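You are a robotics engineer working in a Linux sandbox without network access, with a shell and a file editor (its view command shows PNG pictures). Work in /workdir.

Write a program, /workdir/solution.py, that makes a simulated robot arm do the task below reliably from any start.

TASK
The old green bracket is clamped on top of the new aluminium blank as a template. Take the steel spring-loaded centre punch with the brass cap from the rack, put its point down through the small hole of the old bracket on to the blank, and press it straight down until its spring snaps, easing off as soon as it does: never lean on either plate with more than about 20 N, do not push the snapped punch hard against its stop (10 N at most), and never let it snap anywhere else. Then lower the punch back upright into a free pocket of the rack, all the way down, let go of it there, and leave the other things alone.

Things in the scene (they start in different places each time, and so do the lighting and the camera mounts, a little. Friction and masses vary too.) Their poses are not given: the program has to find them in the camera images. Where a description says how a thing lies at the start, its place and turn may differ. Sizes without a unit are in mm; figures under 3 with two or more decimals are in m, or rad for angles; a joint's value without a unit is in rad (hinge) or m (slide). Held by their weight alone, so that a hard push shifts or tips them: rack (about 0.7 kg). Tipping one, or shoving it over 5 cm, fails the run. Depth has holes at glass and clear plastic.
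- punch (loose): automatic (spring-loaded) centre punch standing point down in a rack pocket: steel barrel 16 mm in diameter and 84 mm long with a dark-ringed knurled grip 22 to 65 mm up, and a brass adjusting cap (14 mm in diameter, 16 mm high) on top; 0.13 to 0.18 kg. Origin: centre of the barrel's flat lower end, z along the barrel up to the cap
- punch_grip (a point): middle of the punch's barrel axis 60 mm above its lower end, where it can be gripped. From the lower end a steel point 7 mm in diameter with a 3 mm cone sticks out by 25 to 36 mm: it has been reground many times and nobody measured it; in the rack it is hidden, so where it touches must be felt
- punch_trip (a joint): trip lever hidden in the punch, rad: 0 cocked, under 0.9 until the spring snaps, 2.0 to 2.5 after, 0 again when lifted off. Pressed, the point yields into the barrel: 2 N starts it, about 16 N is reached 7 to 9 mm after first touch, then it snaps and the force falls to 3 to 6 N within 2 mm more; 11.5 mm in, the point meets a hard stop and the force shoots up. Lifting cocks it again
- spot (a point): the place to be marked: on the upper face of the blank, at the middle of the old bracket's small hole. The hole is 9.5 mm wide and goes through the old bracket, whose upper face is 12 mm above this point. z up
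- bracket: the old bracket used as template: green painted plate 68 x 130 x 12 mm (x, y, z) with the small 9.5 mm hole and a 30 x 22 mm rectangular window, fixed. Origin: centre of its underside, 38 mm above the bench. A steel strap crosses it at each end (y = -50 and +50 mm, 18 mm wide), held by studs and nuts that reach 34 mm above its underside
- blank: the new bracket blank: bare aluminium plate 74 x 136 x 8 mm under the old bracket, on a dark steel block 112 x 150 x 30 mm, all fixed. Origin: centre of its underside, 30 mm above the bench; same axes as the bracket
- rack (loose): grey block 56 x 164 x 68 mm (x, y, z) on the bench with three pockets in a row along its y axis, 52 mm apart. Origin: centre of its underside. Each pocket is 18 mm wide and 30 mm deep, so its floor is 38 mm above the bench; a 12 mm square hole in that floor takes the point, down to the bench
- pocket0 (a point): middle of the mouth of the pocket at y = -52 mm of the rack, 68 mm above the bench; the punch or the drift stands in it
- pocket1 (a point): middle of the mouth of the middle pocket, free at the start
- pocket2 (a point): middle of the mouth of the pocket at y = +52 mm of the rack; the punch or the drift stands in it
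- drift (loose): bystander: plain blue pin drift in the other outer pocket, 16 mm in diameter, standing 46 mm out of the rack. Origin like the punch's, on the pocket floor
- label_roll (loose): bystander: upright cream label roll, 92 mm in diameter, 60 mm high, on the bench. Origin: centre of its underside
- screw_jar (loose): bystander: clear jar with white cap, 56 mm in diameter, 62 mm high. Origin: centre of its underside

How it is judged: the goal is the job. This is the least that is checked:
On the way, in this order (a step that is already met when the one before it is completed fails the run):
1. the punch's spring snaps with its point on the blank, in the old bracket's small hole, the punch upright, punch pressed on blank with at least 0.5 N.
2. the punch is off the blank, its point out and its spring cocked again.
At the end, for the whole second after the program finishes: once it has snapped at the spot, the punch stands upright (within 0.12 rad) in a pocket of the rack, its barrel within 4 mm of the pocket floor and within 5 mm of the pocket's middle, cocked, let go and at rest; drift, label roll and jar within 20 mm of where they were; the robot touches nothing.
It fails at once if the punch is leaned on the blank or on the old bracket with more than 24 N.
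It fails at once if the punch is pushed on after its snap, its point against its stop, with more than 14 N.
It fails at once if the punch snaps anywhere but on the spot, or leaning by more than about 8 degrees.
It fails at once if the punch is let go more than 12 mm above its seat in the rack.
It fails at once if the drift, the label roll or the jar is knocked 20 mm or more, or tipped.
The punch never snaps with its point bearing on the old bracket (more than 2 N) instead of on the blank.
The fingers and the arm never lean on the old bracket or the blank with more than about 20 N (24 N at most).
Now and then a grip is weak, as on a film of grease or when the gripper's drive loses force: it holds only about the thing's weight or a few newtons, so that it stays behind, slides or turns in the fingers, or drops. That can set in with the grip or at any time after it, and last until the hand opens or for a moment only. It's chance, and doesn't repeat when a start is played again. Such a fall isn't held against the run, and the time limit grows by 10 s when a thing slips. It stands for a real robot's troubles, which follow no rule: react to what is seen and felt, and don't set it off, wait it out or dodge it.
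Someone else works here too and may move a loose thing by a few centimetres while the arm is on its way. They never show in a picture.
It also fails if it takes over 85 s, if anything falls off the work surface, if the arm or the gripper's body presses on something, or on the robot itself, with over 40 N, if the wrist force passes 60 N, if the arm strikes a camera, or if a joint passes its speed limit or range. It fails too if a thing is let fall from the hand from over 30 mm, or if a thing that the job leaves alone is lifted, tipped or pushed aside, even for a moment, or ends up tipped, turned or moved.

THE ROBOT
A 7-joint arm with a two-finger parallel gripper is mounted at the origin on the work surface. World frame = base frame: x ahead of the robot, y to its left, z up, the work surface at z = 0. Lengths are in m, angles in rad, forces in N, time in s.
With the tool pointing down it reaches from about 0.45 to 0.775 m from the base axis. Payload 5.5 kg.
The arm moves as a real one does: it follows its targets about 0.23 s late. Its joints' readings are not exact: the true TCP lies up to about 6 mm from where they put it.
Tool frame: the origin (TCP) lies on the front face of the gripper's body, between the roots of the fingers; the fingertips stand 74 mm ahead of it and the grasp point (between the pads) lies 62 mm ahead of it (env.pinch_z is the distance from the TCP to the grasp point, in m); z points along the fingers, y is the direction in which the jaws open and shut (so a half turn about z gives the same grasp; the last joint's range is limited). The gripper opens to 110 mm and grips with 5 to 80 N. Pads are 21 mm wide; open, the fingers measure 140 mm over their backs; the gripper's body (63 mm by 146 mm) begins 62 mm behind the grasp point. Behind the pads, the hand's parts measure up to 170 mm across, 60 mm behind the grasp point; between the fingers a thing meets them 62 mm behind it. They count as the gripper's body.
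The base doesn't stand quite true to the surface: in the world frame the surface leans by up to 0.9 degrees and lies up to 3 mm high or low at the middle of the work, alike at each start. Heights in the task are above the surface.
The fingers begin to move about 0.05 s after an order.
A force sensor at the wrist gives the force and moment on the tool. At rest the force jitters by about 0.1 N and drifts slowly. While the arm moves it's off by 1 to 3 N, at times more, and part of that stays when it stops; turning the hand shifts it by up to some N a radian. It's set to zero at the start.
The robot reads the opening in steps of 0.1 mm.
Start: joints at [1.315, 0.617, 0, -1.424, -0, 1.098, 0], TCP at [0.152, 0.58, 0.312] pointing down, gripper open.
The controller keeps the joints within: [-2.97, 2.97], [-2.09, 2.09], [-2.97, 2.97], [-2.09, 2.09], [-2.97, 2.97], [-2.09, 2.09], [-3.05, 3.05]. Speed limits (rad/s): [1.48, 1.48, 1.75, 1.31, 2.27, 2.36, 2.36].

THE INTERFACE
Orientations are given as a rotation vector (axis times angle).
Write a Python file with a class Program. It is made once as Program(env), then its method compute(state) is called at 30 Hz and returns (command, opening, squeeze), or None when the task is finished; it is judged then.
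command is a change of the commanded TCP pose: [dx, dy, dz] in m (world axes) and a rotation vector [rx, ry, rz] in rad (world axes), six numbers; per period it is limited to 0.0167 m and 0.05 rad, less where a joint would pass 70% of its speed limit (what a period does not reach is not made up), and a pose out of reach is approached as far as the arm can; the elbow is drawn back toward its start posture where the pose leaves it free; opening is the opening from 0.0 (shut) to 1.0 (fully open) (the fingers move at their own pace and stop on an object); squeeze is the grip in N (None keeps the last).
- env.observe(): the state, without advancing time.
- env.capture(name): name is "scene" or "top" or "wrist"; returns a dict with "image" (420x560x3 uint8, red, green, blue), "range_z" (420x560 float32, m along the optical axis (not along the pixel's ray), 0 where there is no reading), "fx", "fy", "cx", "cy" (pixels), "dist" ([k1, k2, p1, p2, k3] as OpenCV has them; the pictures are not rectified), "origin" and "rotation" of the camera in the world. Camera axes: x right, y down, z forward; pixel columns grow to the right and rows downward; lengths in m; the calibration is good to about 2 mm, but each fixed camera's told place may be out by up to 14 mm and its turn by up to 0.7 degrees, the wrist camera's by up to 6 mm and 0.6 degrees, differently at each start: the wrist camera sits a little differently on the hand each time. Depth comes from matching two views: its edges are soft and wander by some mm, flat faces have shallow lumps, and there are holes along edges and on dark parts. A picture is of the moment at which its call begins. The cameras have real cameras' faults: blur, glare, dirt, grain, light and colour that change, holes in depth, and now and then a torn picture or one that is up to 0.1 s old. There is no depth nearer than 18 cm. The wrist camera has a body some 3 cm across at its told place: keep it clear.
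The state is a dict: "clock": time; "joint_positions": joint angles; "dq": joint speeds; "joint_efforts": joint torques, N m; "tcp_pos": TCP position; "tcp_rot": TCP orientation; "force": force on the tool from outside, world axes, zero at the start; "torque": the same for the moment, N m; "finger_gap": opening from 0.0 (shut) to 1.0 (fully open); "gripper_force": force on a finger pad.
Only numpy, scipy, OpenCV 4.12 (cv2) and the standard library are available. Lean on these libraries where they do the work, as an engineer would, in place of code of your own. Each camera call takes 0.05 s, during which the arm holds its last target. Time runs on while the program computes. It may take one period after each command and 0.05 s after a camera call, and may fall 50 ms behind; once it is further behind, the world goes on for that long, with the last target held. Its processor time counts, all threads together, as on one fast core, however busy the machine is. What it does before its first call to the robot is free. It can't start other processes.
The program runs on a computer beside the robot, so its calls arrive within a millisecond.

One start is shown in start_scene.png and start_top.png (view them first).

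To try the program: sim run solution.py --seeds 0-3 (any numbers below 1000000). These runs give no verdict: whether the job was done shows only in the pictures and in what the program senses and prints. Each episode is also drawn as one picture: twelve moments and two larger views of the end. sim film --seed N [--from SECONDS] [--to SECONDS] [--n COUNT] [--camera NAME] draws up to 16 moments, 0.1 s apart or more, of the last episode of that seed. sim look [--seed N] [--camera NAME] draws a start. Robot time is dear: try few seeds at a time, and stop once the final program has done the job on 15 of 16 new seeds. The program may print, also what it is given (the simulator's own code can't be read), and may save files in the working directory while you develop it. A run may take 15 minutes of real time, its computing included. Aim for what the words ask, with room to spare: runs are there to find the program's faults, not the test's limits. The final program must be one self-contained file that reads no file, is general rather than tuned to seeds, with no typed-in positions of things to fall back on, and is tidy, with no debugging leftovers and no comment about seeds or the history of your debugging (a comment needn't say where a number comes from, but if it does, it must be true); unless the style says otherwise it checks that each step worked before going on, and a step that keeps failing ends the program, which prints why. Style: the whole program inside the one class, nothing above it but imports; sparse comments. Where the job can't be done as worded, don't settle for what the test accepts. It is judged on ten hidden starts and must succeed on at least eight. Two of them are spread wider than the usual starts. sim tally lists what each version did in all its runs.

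View /workdir/start_scene.png

View /workdir/start_top.png

```bash
cd /workdir; ls -la; sim --help; sim run --help; sim film --help; sim look --help; nproc; python3 -c "import numpy,scipy,cv2;print(numpy.__version__,scipy.__version__,cv2.__version__)"; python3 -c "import matplotlib"
```

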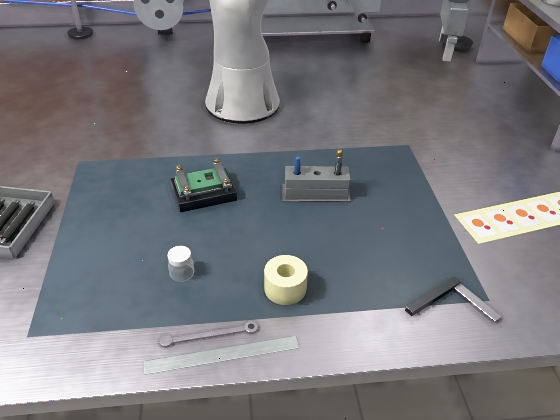

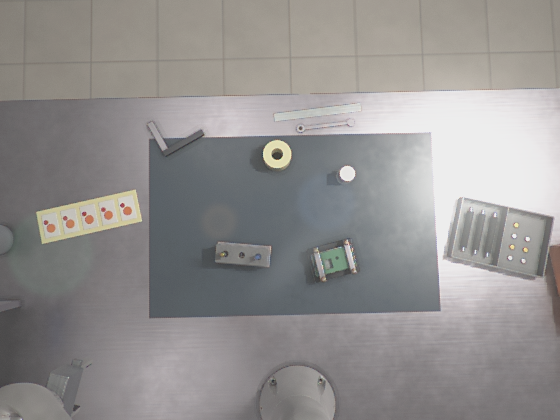

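```text
total 480
drwxr-xr-x  3 agent agent   4096 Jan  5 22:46 .
drwxr-xr-x 23 root  root    4096 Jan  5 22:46 ..
drwxr-xr-x  2 agent agent   4096 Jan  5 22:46 pics
-rw-r--r--  1 agent agent 219846 Jan  1  1970 start_scene.png
-rw-r--r--  1 agent agent 256243 Jan  1  1970 start_top.png
usage: sim [-h] {run,look,film,tally} ...

positional arguments:
  {run,look,film,tally}

options:
  -h, --help            show this help message and exit
usage: sim run [-h] [--seeds SEEDS] [--film] program

positional arguments:
  program

options:
  -h, --help     show this help message and exit
  --seeds SEEDS
  --film
usage: sim film [-h] [--seed SEED] [--from START] [--to STOP] [--n N]
                [--camera CAMERA]

options:
  -h, --help       show this help message and exit
  --seed SEED
  --from START
  --to STOP
  --n N
  --camera CAMERA
usage: sim look [-h] [--seed SEED] [--camera CAMERA]

options:
  -h, --help       show this help message and exit
  --seed SEED
  --camera CAMERA
4
2.3.5 1.16.1 4.12.0
Traceback (most recent call last):
  File "<string>", line 1, in <module>
    import matplotlib
ModuleNotFoundError: No module named 'matplotlib'
```

```bash
cd /workdir; mkdir -p d; cat > ex0.py <<'E'
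import numpy as np, pickle, cv2
from scipy.spatial.transform import Rotation as R
class Program:
    def __init__(s, env):
        s.env=env
        print([a for a in dir(env) if not a.startswith('_')], env.pinch_z)
    def compute(s, st):
        np.set_printoptions(precision=4,suppress=True)
        print(st)
        for n in ['scene','top','wrist']:
            c=s.env.capture(n)
            print(n,{k:v for k,v in c.items() if k not in('image','range_z')})
            cv2.imwrite(f'd/{n}.png',c['image'][...,::-1])
        Rt=R.from_rotvec(st['tcp_rot']).as_matrix()
        Rc=np.array(c['rotation']); Rc=R.from_rotvec(Rc).as_matrix() if Rc.size==3 else Rc
        print(Rt, Rt.T@(c['origin']-st['tcp_pos']), Rt.T@Rc)
        return None
E
sim run ex0.py --seeds 0; ls pics d
```

```text
seed 0: ran (1.45 s)
  peaks (forces smoothed over 0.04 s; joint_speed as a share of its limit): {'wrist_N': 0.04, 'joint_speed': 0.0}
  printed:
    ['IKError', 'capture', 'observe', 'pinch_z'] 0.0615
    {'clock': 0.0, 'joint_positions': array([ 1.315 ,  0.6173,  0.    , -1.4244, -0.    ,  1.0983,  0.    ]), 'dq': array([-0.0007, -0.0003, -0.0006,  0.0002,  0.0005,  0.0016,  0.0001]), 'joint_efforts': array([ -0.3465, -60.764 ,  -0.7062,  24.4136,  -0.6442,   0.0571,
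             0.0037]), 'tcp_pos': array([0.1518, 0.5804, 0.3115]), 'tcp_rot': array([-1.9192,  2.4856,  0.0015]), 'force': array([0., 0., 0.]), 'torque': array([-0.0034, -0.0022, -0.0052]), 'gripper_force': 0.0, 'finger_gap': 1.0002352941176471}
    scene {'fx': 539.5833333333334, 'fy': 539.5833333333334, 'cx': 279.5, 'cy': 209.5, 'dist': array([0., 0., 0., 0., 0.]), 'origin': array([ 1.5928, -0.1084,  0.9186]), 'rotation': array([-1.7691, -1.5911,  0.7122])}
    top {'fx': 400.5341666666667, 'fy': 400.5341666666667, 'cx': 279.5, 'cy': 209.5, 'dist': array([-0.,  0.,  0.,  0.,  0.]), 'origin': array([0.5194, 0.0104, 1.322 ]), 'rotation': array([-2.1728,  2.1627, -0.0798])}
    wrist {'fx': 428.39124999999996, 'fy': 428.39124999999996, 'cx': 276.79625000000004, 'cy': 189.97875, 'dist': array([0., 0., 0., 0., 0.]), 'origin': array([0.1679, 0.6435, 0.3741]), 'rotation': array([ 2.8615, -0.3678, -0.0474])}
    [[-0.253  -0.9675  0.0004]
     [-0.9675  0.253   0.0015]
     [-0.0016  0.     -1.    ]] [-0.0653  0.0004 -0.0625] [[-0.0001  0.9664  0.2569]
     [-1.     -0.0001 -0.0003]
     [-0.0002 -0.2569  0.9664]]
1 run
d:
scene.png
top.png
wrist.png

pics:
```

```bash
cd /workdir; cat > ex1.py <<'E'
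import numpy as np, pickle, cv2, time, os
from scipy.spatial.transform import Rotation as R
class Program:
    def __init__(s, env):
        s.env=env; s.g=s.run(); s.log=[]
    def compute(s, st):
        s.st=st
        return next(s.g,None)
    def cap(s,n,tag):
        c=s.env.capture(n); c['st']=s.env.observe(); c['tag']=tag; s.log.append(c); return c
    def move(s,p,yaw,T=2):
        Rt=R.from_euler('z',yaw)*R.from_euler('y',np.pi)
        dp=np.array(p)-s.p; dr=(Rt*s.R.inv()).as_rotvec(); n=int(T*30); u0=0
        for i in range(n):
            u=(1-np.cos(np.pi*(i+1)/n))/2
            yield np.r_[dp,dr]*(u-u0),1.0,None
            u0=u
        s.p=np.array(p); s.R=Rt
        for i in range(20): yield np.zeros(6),1.0,None
        print(s.p, s.st['tcp_pos'], s.st['force'], s.st['joint_positions'])
    def cloud(s,c):
        v,u=np.mgrid[:420,:560]; z=c['range_z']
        P=np.stack([(u-c['cx'])/c['fx']*z,(v-c['cy'])/c['fy']*z,z],-1)
        return P@R.from_rotvec(c['rotation']).as_matrix().T+c['origin']
    def run(s):
        np.set_printoptions(precision=4,suppress=True)
        s.p=s.st['tcp_pos'].copy(); s.R=R.from_rotvec(s.st['tcp_rot'])
        s.cap('scene','scene'); c=s.cap('top','top')
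        P=s.cloud(c); h=cv2.cvtColor(c['image'],cv2.COLOR_RGB2HSV)
        ws=(P[...,0]>.35)&(P[...,0]<.85)&(abs(P[...,1])<.4)&(c['range_z']>0)
        m=ws&(h[...,0]>50)&(h[...,0]<85)&(h[...,1]>50)&(P[...,2]>.03)
        b=np.median(P[m],0)
        m=ws&(P[...,2]>.045)&(P[...,2]<.15)&(np.linalg.norm(P[...,:2]-b[:2],axis=-1)>.1)
        n,l,stt,_=cv2.connectedComponentsWithStats(m.astype(np.uint8))
        k=1+np.argmax(stt[1:,4]); r=np.median(P[l==k],0); print(b,r)
        yield from s.move([r[0]-.0,r[1],.30],0,2.5); s.cap('wrist','r30')
        yield from s.move([r[0]-.0,r[1],.22],0,1); s.cap('wrist','r22')
        yield from s.move([b[0],b[1],.22],0,2); s.cap('wrist','b22')
        yield from s.move([b[0],b[1],.17],0,1); s.cap('wrist','b17'); s.cap('scene','s2')
        k=len([f for f in os.listdir('d') if f.startswith('a')])
        pickle.dump(s.log,open(f'd/a{int(b[0]*1e4)}.pkl','wb'))
E
sim run ex1.py --seeds 0-3; ls d pics
cat > mont.py <<'E'
import pickle,glob,cv2,numpy as np
for i,f in enumerate(sorted(glob.glob('d/a*.pkl'))):
    L=pickle.load(open(f,'rb')); print(f,[c['dist'] for c in L[:3]])
    ims=[c['image'][...,::-1] for c in L[:6]]
    for k in (1,3,5):
        z=L[k]['range_z']; lo,hi=(1.15,1.35) if k==1 else np.percentile(z[z>0],[0.1,99.9])
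        d=cv2.applyColorMap((np.clip((z-lo)/(hi-lo),0,1)*255).astype(np.uint8),cv2.COLORMAP_JET); d[z==0]=0; ims.append(d)
    cv2.imwrite(f'd/m{i}.png',np.vstack([np.hstack(ims[j:j+3]) for j in (0,3,6)]))
E
python3 mont.py
```

```text
seed 0: ran (10.82 s)
  peaks (forces smoothed over 0.04 s; joint_speed as a share of its limit): {'wrist_N': 1.28, 'joint_speed': 0.4}
  printed:
    [ 0.5725 -0.1688  0.0568] [0.5938 0.2935 0.0795]
    [0.5938 0.2935 0.3   ] [0.5938 0.2935 0.3   ] [ 1.9974 -1.5589 -0.2108] [ 0.5652  0.7771 -0.1899 -1.1907  0.1433  1.1865  0.3749]
    [0.5938 0.2935 0.22  ] [0.5938 0.2935 0.22  ] [ 1.4689 -1.6078 -0.232 ] [ 0.5119  0.8625 -0.0923 -1.2461  0.0814  1.0366  0.4102]
    [ 0.5725 -0.1688  0.22  ] [ 0.5725 -0.1687  0.22  ] [ 1.9027 -1.6729 -0.2593] [-0.2541  0.7295 -0.0487 -1.4972  0.0409  0.9159 -0.3153]
    [ 0.5725 -0.1688  0.17  ] [ 0.5725 -0.1688  0.17  ] [ 1.3911 -1.9607  0.059 ] [-0.2703  0.806  -0.0246 -1.5104  0.0241  0.8255 -0.3037]
seed 1: ran (10.87 s, 0.05 s of it while the program computed)
  peaks (forces smoothed over 0.04 s; joint_speed as a share of its limit): {'wrist_N': 1.06, 'joint_speed': 0.35}
  printed:
    [ 0.6311 -0.0942  0.0403] [0.6045 0.2148 0.0639]
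    [0.6045 0.2148 0.3   ] [0.6045 0.2148 0.3   ] [-1.7725  0.5705  0.0564] [ 0.4633  0.7302 -0.2052 -1.2763  0.1494  1.1499  0.2479]
    [0.6045 0.2148 0.22  ] [0.6045 0.2148 0.22  ] [-1.5629  0.2117  0.2743] [ 0.4021  0.8191 -0.1004 -1.3302  0.0873  0.9966  0.2859]
    [ 0.6311 -0.0942  0.22  ] [ 0.6311 -0.0941  0.22  ] [-1.7643 -0.0206  0.3414] [-0.1217  0.8103 -0.0432 -1.3437  0.0375  0.9884 -0.1721]
    [ 0.6311 -0.0942  0.17  ] [ 0.6311 -0.0942  0.17  ] [-1.4054  0.2266  0.2131] [-0.1349  0.8813 -0.0215 -1.3573  0.0212  0.9032 -0.1618]
seed 2: ran (10.87 s, 0.05 s of it while the program computed)
  peaks (forces smoothed over 0.04 s; joint_speed as a share of its limit): {'wrist_N': 1.24, 'joint_speed': 0.51}
  printed:
    [ 0.414  -0.2831  0.0589] [0.4439 0.1605 0.0838]
    [0.4439 0.1605 0.3   ] [0.4439 0.1605 0.3   ] [-0.5597 -0.6222  0.1011] [ 0.5806  0.386  -0.2878 -1.8459  0.1338  0.9285  0.2323]
    [0.4439 0.1605 0.22  ] [0.4439 0.1605 0.22  ] [-0.5463 -0.3515 -0.1191] [ 0.491   0.5148 -0.1801 -1.9005  0.1315  0.7376  0.2362]
    [ 0.414  -0.2831  0.22  ] [ 0.414  -0.2831  0.22  ] [-0.8492 -0.2561 -0.3845] [-0.4822  0.5633 -0.152  -1.8114  0.1157  0.7755 -0.6938]
    [ 0.414  -0.2831  0.17  ] [ 0.414  -0.2831  0.17  ] [-0.5794 -0.4913 -0.0051] [-0.5372  0.6525 -0.0811 -1.825   0.0796  0.6673 -0.6643]
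seed 3: ran (10.87 s, 0.06 s of it while the program computed)
  peaks (forces smoothed over 0.04 s; joint_speed as a share of its limit): {'wrist_N': 1.15, 'joint_speed': 0.41}
  printed:
    [ 0.529  -0.2643  0.053 ] [0.5277 0.1505 0.0734]
    [0.5277 0.1505 0.3   ] [0.5276 0.1505 0.3   ] [ 0.1529 -0.6735 -0.5899] [ 0.4537  0.5363 -0.2426 -1.6094  0.1451  1.0136  0.1669]
    [0.5277 0.1505 0.22  ] [0.5277 0.1505 0.22  ] [-0.2344 -0.3245 -0.3457] [ 0.3661  0.6439 -0.1218 -1.6616  0.0979  0.8421  0.2032]
    [ 0.529  -0.2643  0.22  ] [ 0.529  -0.2643  0.22  ] [-0.0736 -0.7259 -0.4778] [-0.4187  0.7195 -0.0661 -1.5168  0.0553  0.9071 -0.5025]
    [ 0.529  -0.2643  0.17  ] [ 0.529  -0.2643  0.17  ] [-0.2439 -0.76   -0.3912] [-0.4408  0.7965 -0.0334 -1.53    0.0328  0.8157 -0.4867]
seed 0 drawn, picture: /workdir/pics/film_5_0.png
seed 1 drawn, picture: /workdir/pics/film_5_1.png
seed 2 drawn, picture: /workdir/pics/film_5_2.png
seed 3 drawn, picture: /workdir/pics/film_5_3.png
4 run
d:
a4139.pkl
a5290.pkl
a5725.pkl
a6311.pkl
scene.png
top.png
wrist.png

pics:
film_5_0.png
film_5_1.png
film_5_2.png
film_5_3.png
d/a4139.pkl [array([0., 0., 0., 0., 0.]), array([-0.,  0.,  0.,  0.,  0.]), array([0., 0., 0., 0., 0.])]
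d/a5290.pkl [array([0., 0., 0., 0., 0.]), array([-0.,  0.,  0.,  0.,  0.]), array([0., 0., 0., 0., 0.])]
d/a5725.pkl [array([0., 0., 0., 0., 0.]), array([-0.,  0.,  0.,  0.,  0.]), array([0., 0., 0., 0., 0.])]
d/a6311.pkl [array([0., 0., 0., 0., 0.]), array([-0.,  0.,  0.,  0.,  0.]), array([0., 0., 0., 0., 0.])]
```

View /workdir/d/m0.png

View /workdir/d/m3.png

View /workdir/pics/film_5_0.png

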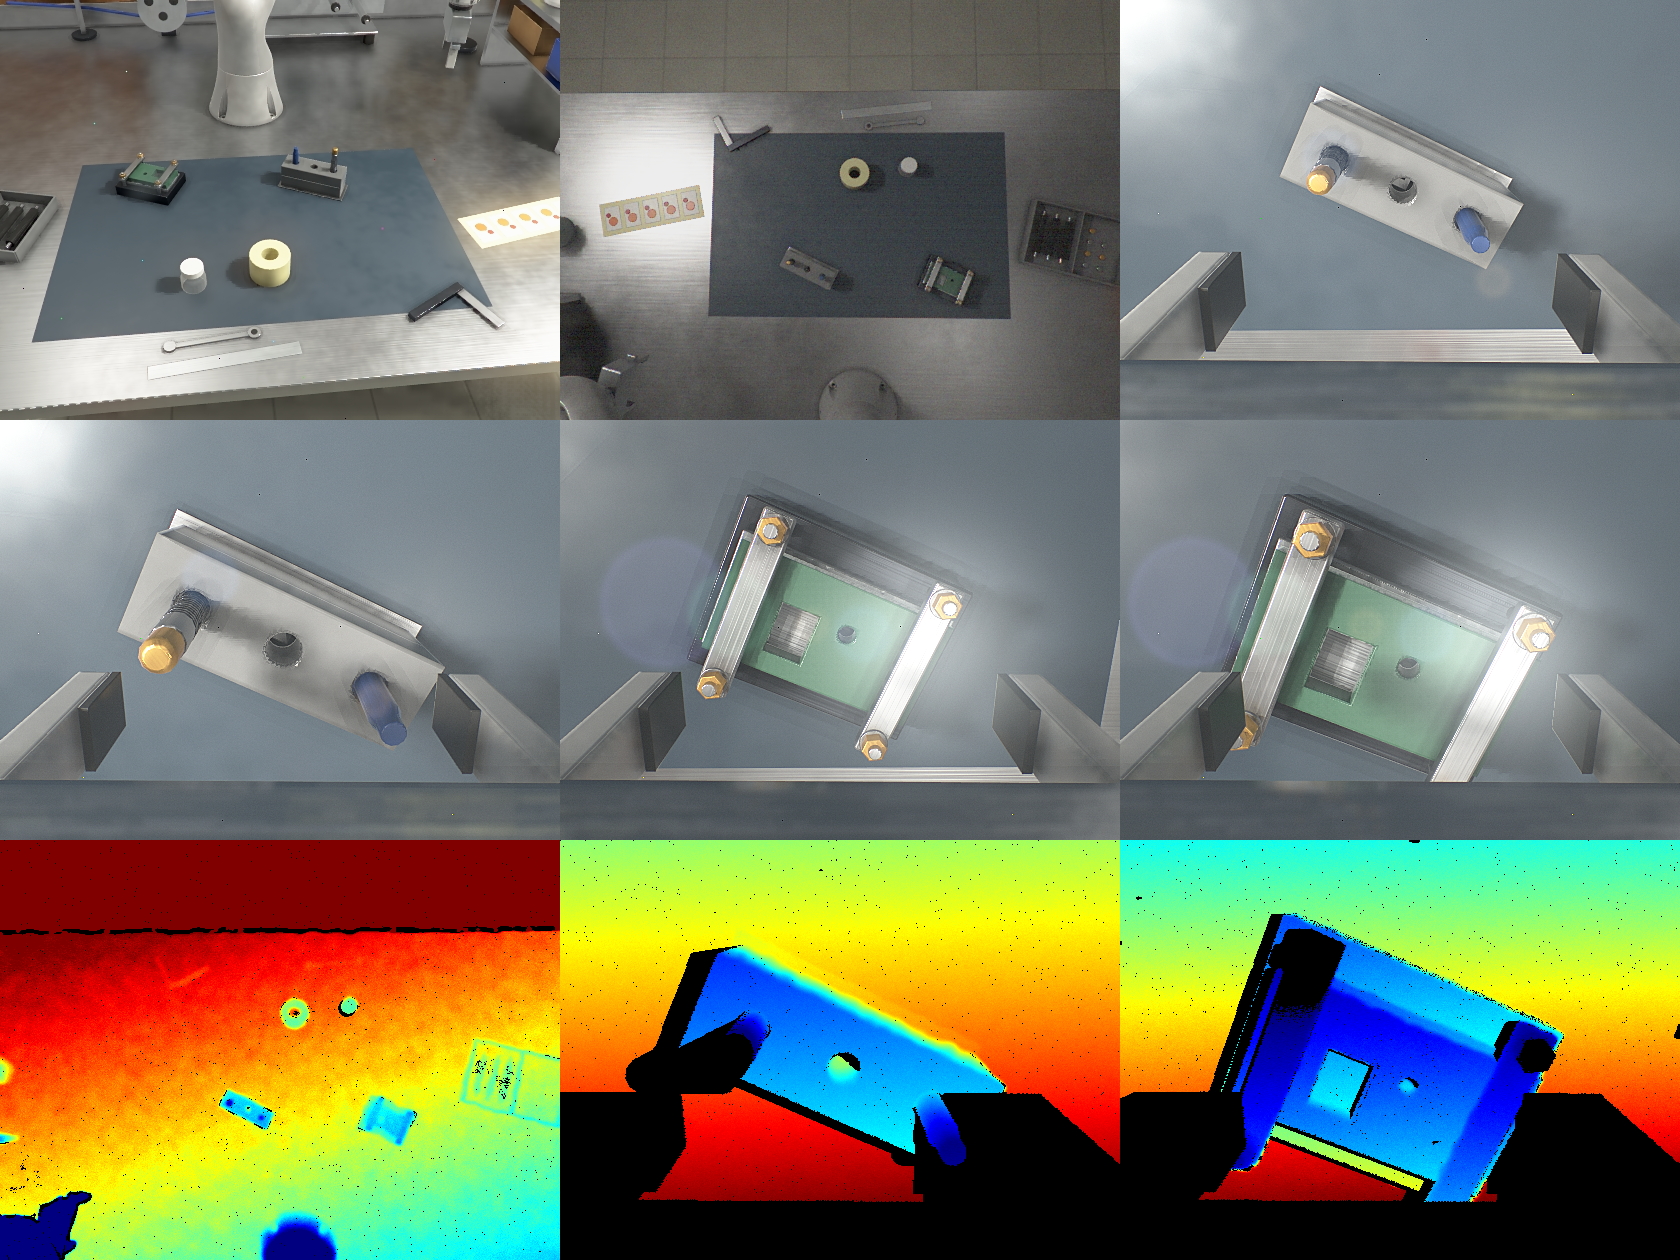

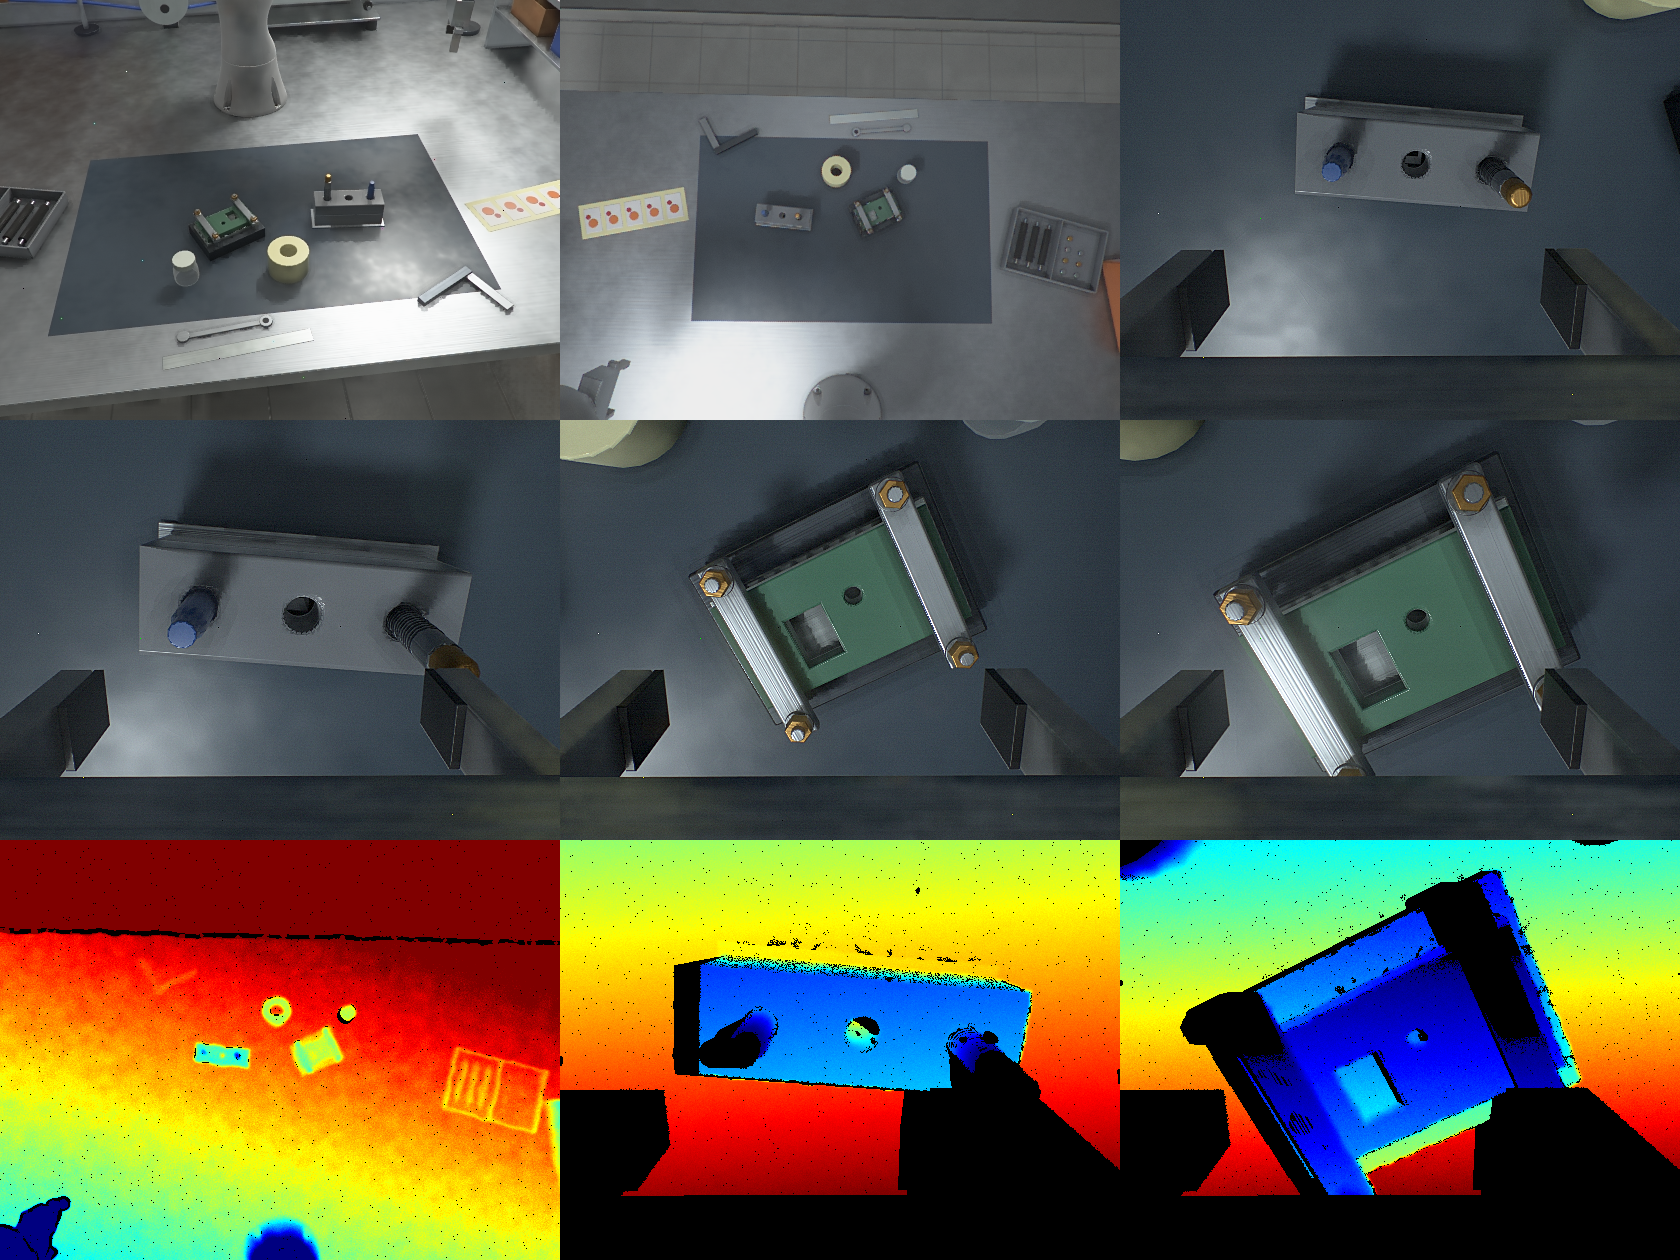

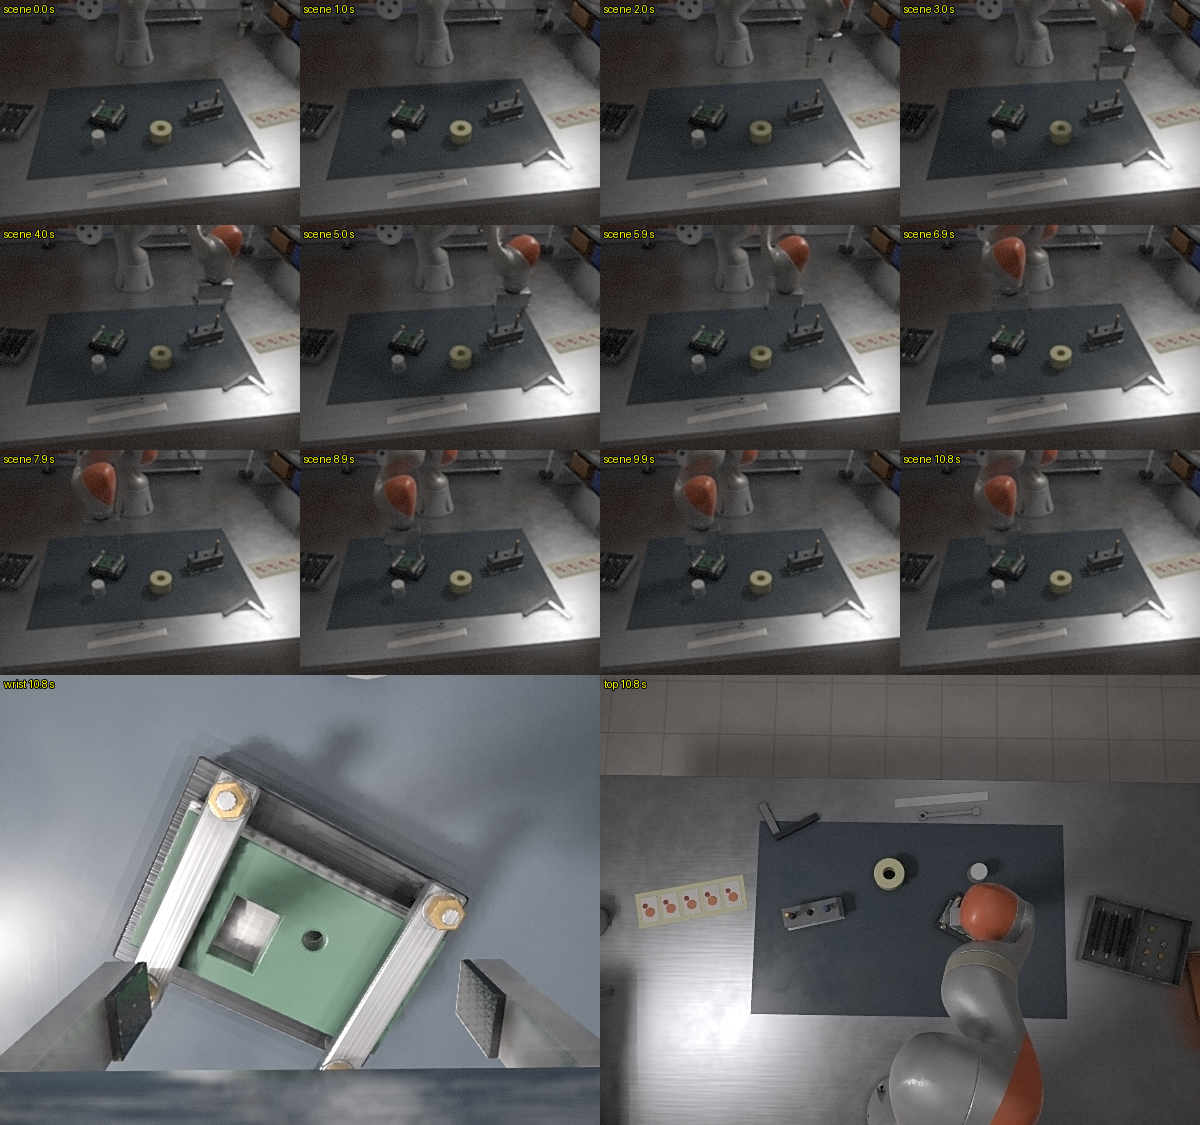

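```bash
cd /workdir; cat > z.py <<'E'
import pickle,glob,cv2,numpy as np
from scipy.spatial.transform import Rotation as R
np.set_printoptions(precision=4,suppress=True)
def cloud(c):
    v,u=np.mgrid[:420,:560]; z=c['range_z']
    P=np.stack([(u-c['cx'])/c['fx']*z,(v-c['cy'])/c['fy']*z,z],-1)
    return P@R.from_rotvec(c['rotation']).as_matrix().T+c['origin']
rows=[];hs=[]
for i,f in enumerate(sorted(glob.glob('d/a*.pkl'))):
    L=pickle.load(open(f,'rb')); row=[];hr=[]
    for k in (1,2,3,4,5):
        c=L[k];P=cloud(c);ok=(c['range_z']>0)&(abs(P[...,1])<.45)&(abs(P[...,0]-.6)<.28)
        m=ok&(abs(P[...,2])<.025)
        for t in (.008,.004,.003):
            q=P[m];A=np.c_[q[:,:2]-[.6,0],np.ones(len(q))];w=np.linalg.lstsq(A,q[:,2],rcond=None)[0]
            h=P[...,2]-(P[...,:2]-[.6,0])@w[:2]-w[2]; m=ok&(abs(h)<t)
        t=.068 if k<4 else .05
        print(i,c['tag'],c['fx'],c['cx'],w,h[m].std().round(5),np.median(h[ok&(abs(h-t)<.004)]).round(4))
        if k in(1,2,4):
            d=cv2.applyColorMap((np.clip(h/.1,0,1)*255).astype(np.uint8) if k==1 else ((h*1000+5)%10*25.5).astype(np.uint8),cv2.COLORMAP_JET); d[c['range_z']==0]=0;hr.append(d)
        im=c['image'].astype(float)
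        if k in(2,3):
            s=cv2.blur((im[...,0]-im[...,2]+im[...,0]-im[...,1])/(im.sum(2)+30),(11,11)); v,u=np.unravel_index(s.argmax(),s.shape);v-=15
        elif k>3:
            g=im[...,1]-(im[...,0]+im[...,2])/2
            s=np.minimum(cv2.medianBlur(np.clip(g,0,255).astype(np.uint8),41),50)-cv2.blur(g,(11,11)); s[:150]=-99;s[270:]=-99;s[:,:240]=-99;s[:,330:]=-99; v,u=np.unravel_index(s.argmax(),s.shape)
        else: continue
        row.append(cv2.resize(cv2.getRectSubPix(c['image'],(90,90),(u+.5,v+.5))[...,::-1],None,fx=4,fy=4,interpolation=cv2.INTER_NEAREST))
    rows.append(np.hstack(row));hs.append(np.hstack(hr))
cv2.imwrite('d/z.png',np.vstack(rows));cv2.imwrite('d/h.png',np.vstack(hs[:3]))
E
python3 z.py
```

View /workdir/d/z.png

View /workdir/d/h.png

```text
0 top 400.5341666666667 279.5 [-0.0002  0.0183  0.0151] 0.00164 0.0674
0 r30 428.39124999999996 276.79625000000004 [0.0011 0.011  0.0036] 0.00081 0.0669
0 r22 428.39124999999996 276.79625000000004 [0.0009 0.0114 0.0032] 0.00075 0.0668
0 b22 428.39124999999996 276.79625000000004 [0.0006 0.0079 0.0008] 0.00073 0.0491
0 b17 428.39124999999996 276.79625000000004 [0.0007 0.008  0.0006] 0.00069 0.0491
1 top 400.5341666666667 279.5 [-0.0053  0.0063  0.0069] 0.00163 0.0669
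1 r30 428.39124999999996 276.79625000000004 [-0.0018  0.0201  0.003 ] 0.00081 0.0673
1 r22 428.39124999999996 276.79625000000004 [-0.0017  0.0205  0.0032] 0.00076 0.0672
1 b22 428.39124999999996 276.79625000000004 [-0.0022  0.0174  0.0049] 0.00073 0.0494
1 b17 428.39124999999996 276.79625000000004 [-0.0019  0.0176  0.0051] 0.0007 0.0493
2 top 400.5341666666667 279.5 [-0.0069  0.0152  0.0101] 0.00163 0.0669
2 r30 428.39124999999996 276.79625000000004 [-0.0007  0.0247  0.003 ] 0.00081 0.0669
2 r22 428.39124999999996 276.79625000000004 [-0.0009  0.0251  0.0026] 0.00076 0.0668
2 b22 428.39124999999996 276.79625000000004 [-0.0009  0.0216  0.0065] 0.00072 0.0491
2 b17 428.39124999999996 276.79625000000004 [-0.0007  0.0219  0.0063] 0.00069 0.0491
3 top 400.5341666666667 279.5 [-0.0031  0.0244 -0.0056] 0.00164 0.0664
3 r30 428.39124999999996 276.79625000000004 [-0.0012  0.0181  0.0038] 0.0008 0.0669
3 r22 428.39124999999996 276.79625000000004 [-0.001   0.0182  0.0036] 0.00075 0.0669
3 b22 428.39124999999996 276.79625000000004 [-0.0013  0.0162  0.0045] 0.00072 0.0491
3 b17 428.39124999999996 276.79625000000004 [-0.001   0.0164  0.0043] 0.00069 0.0491
```

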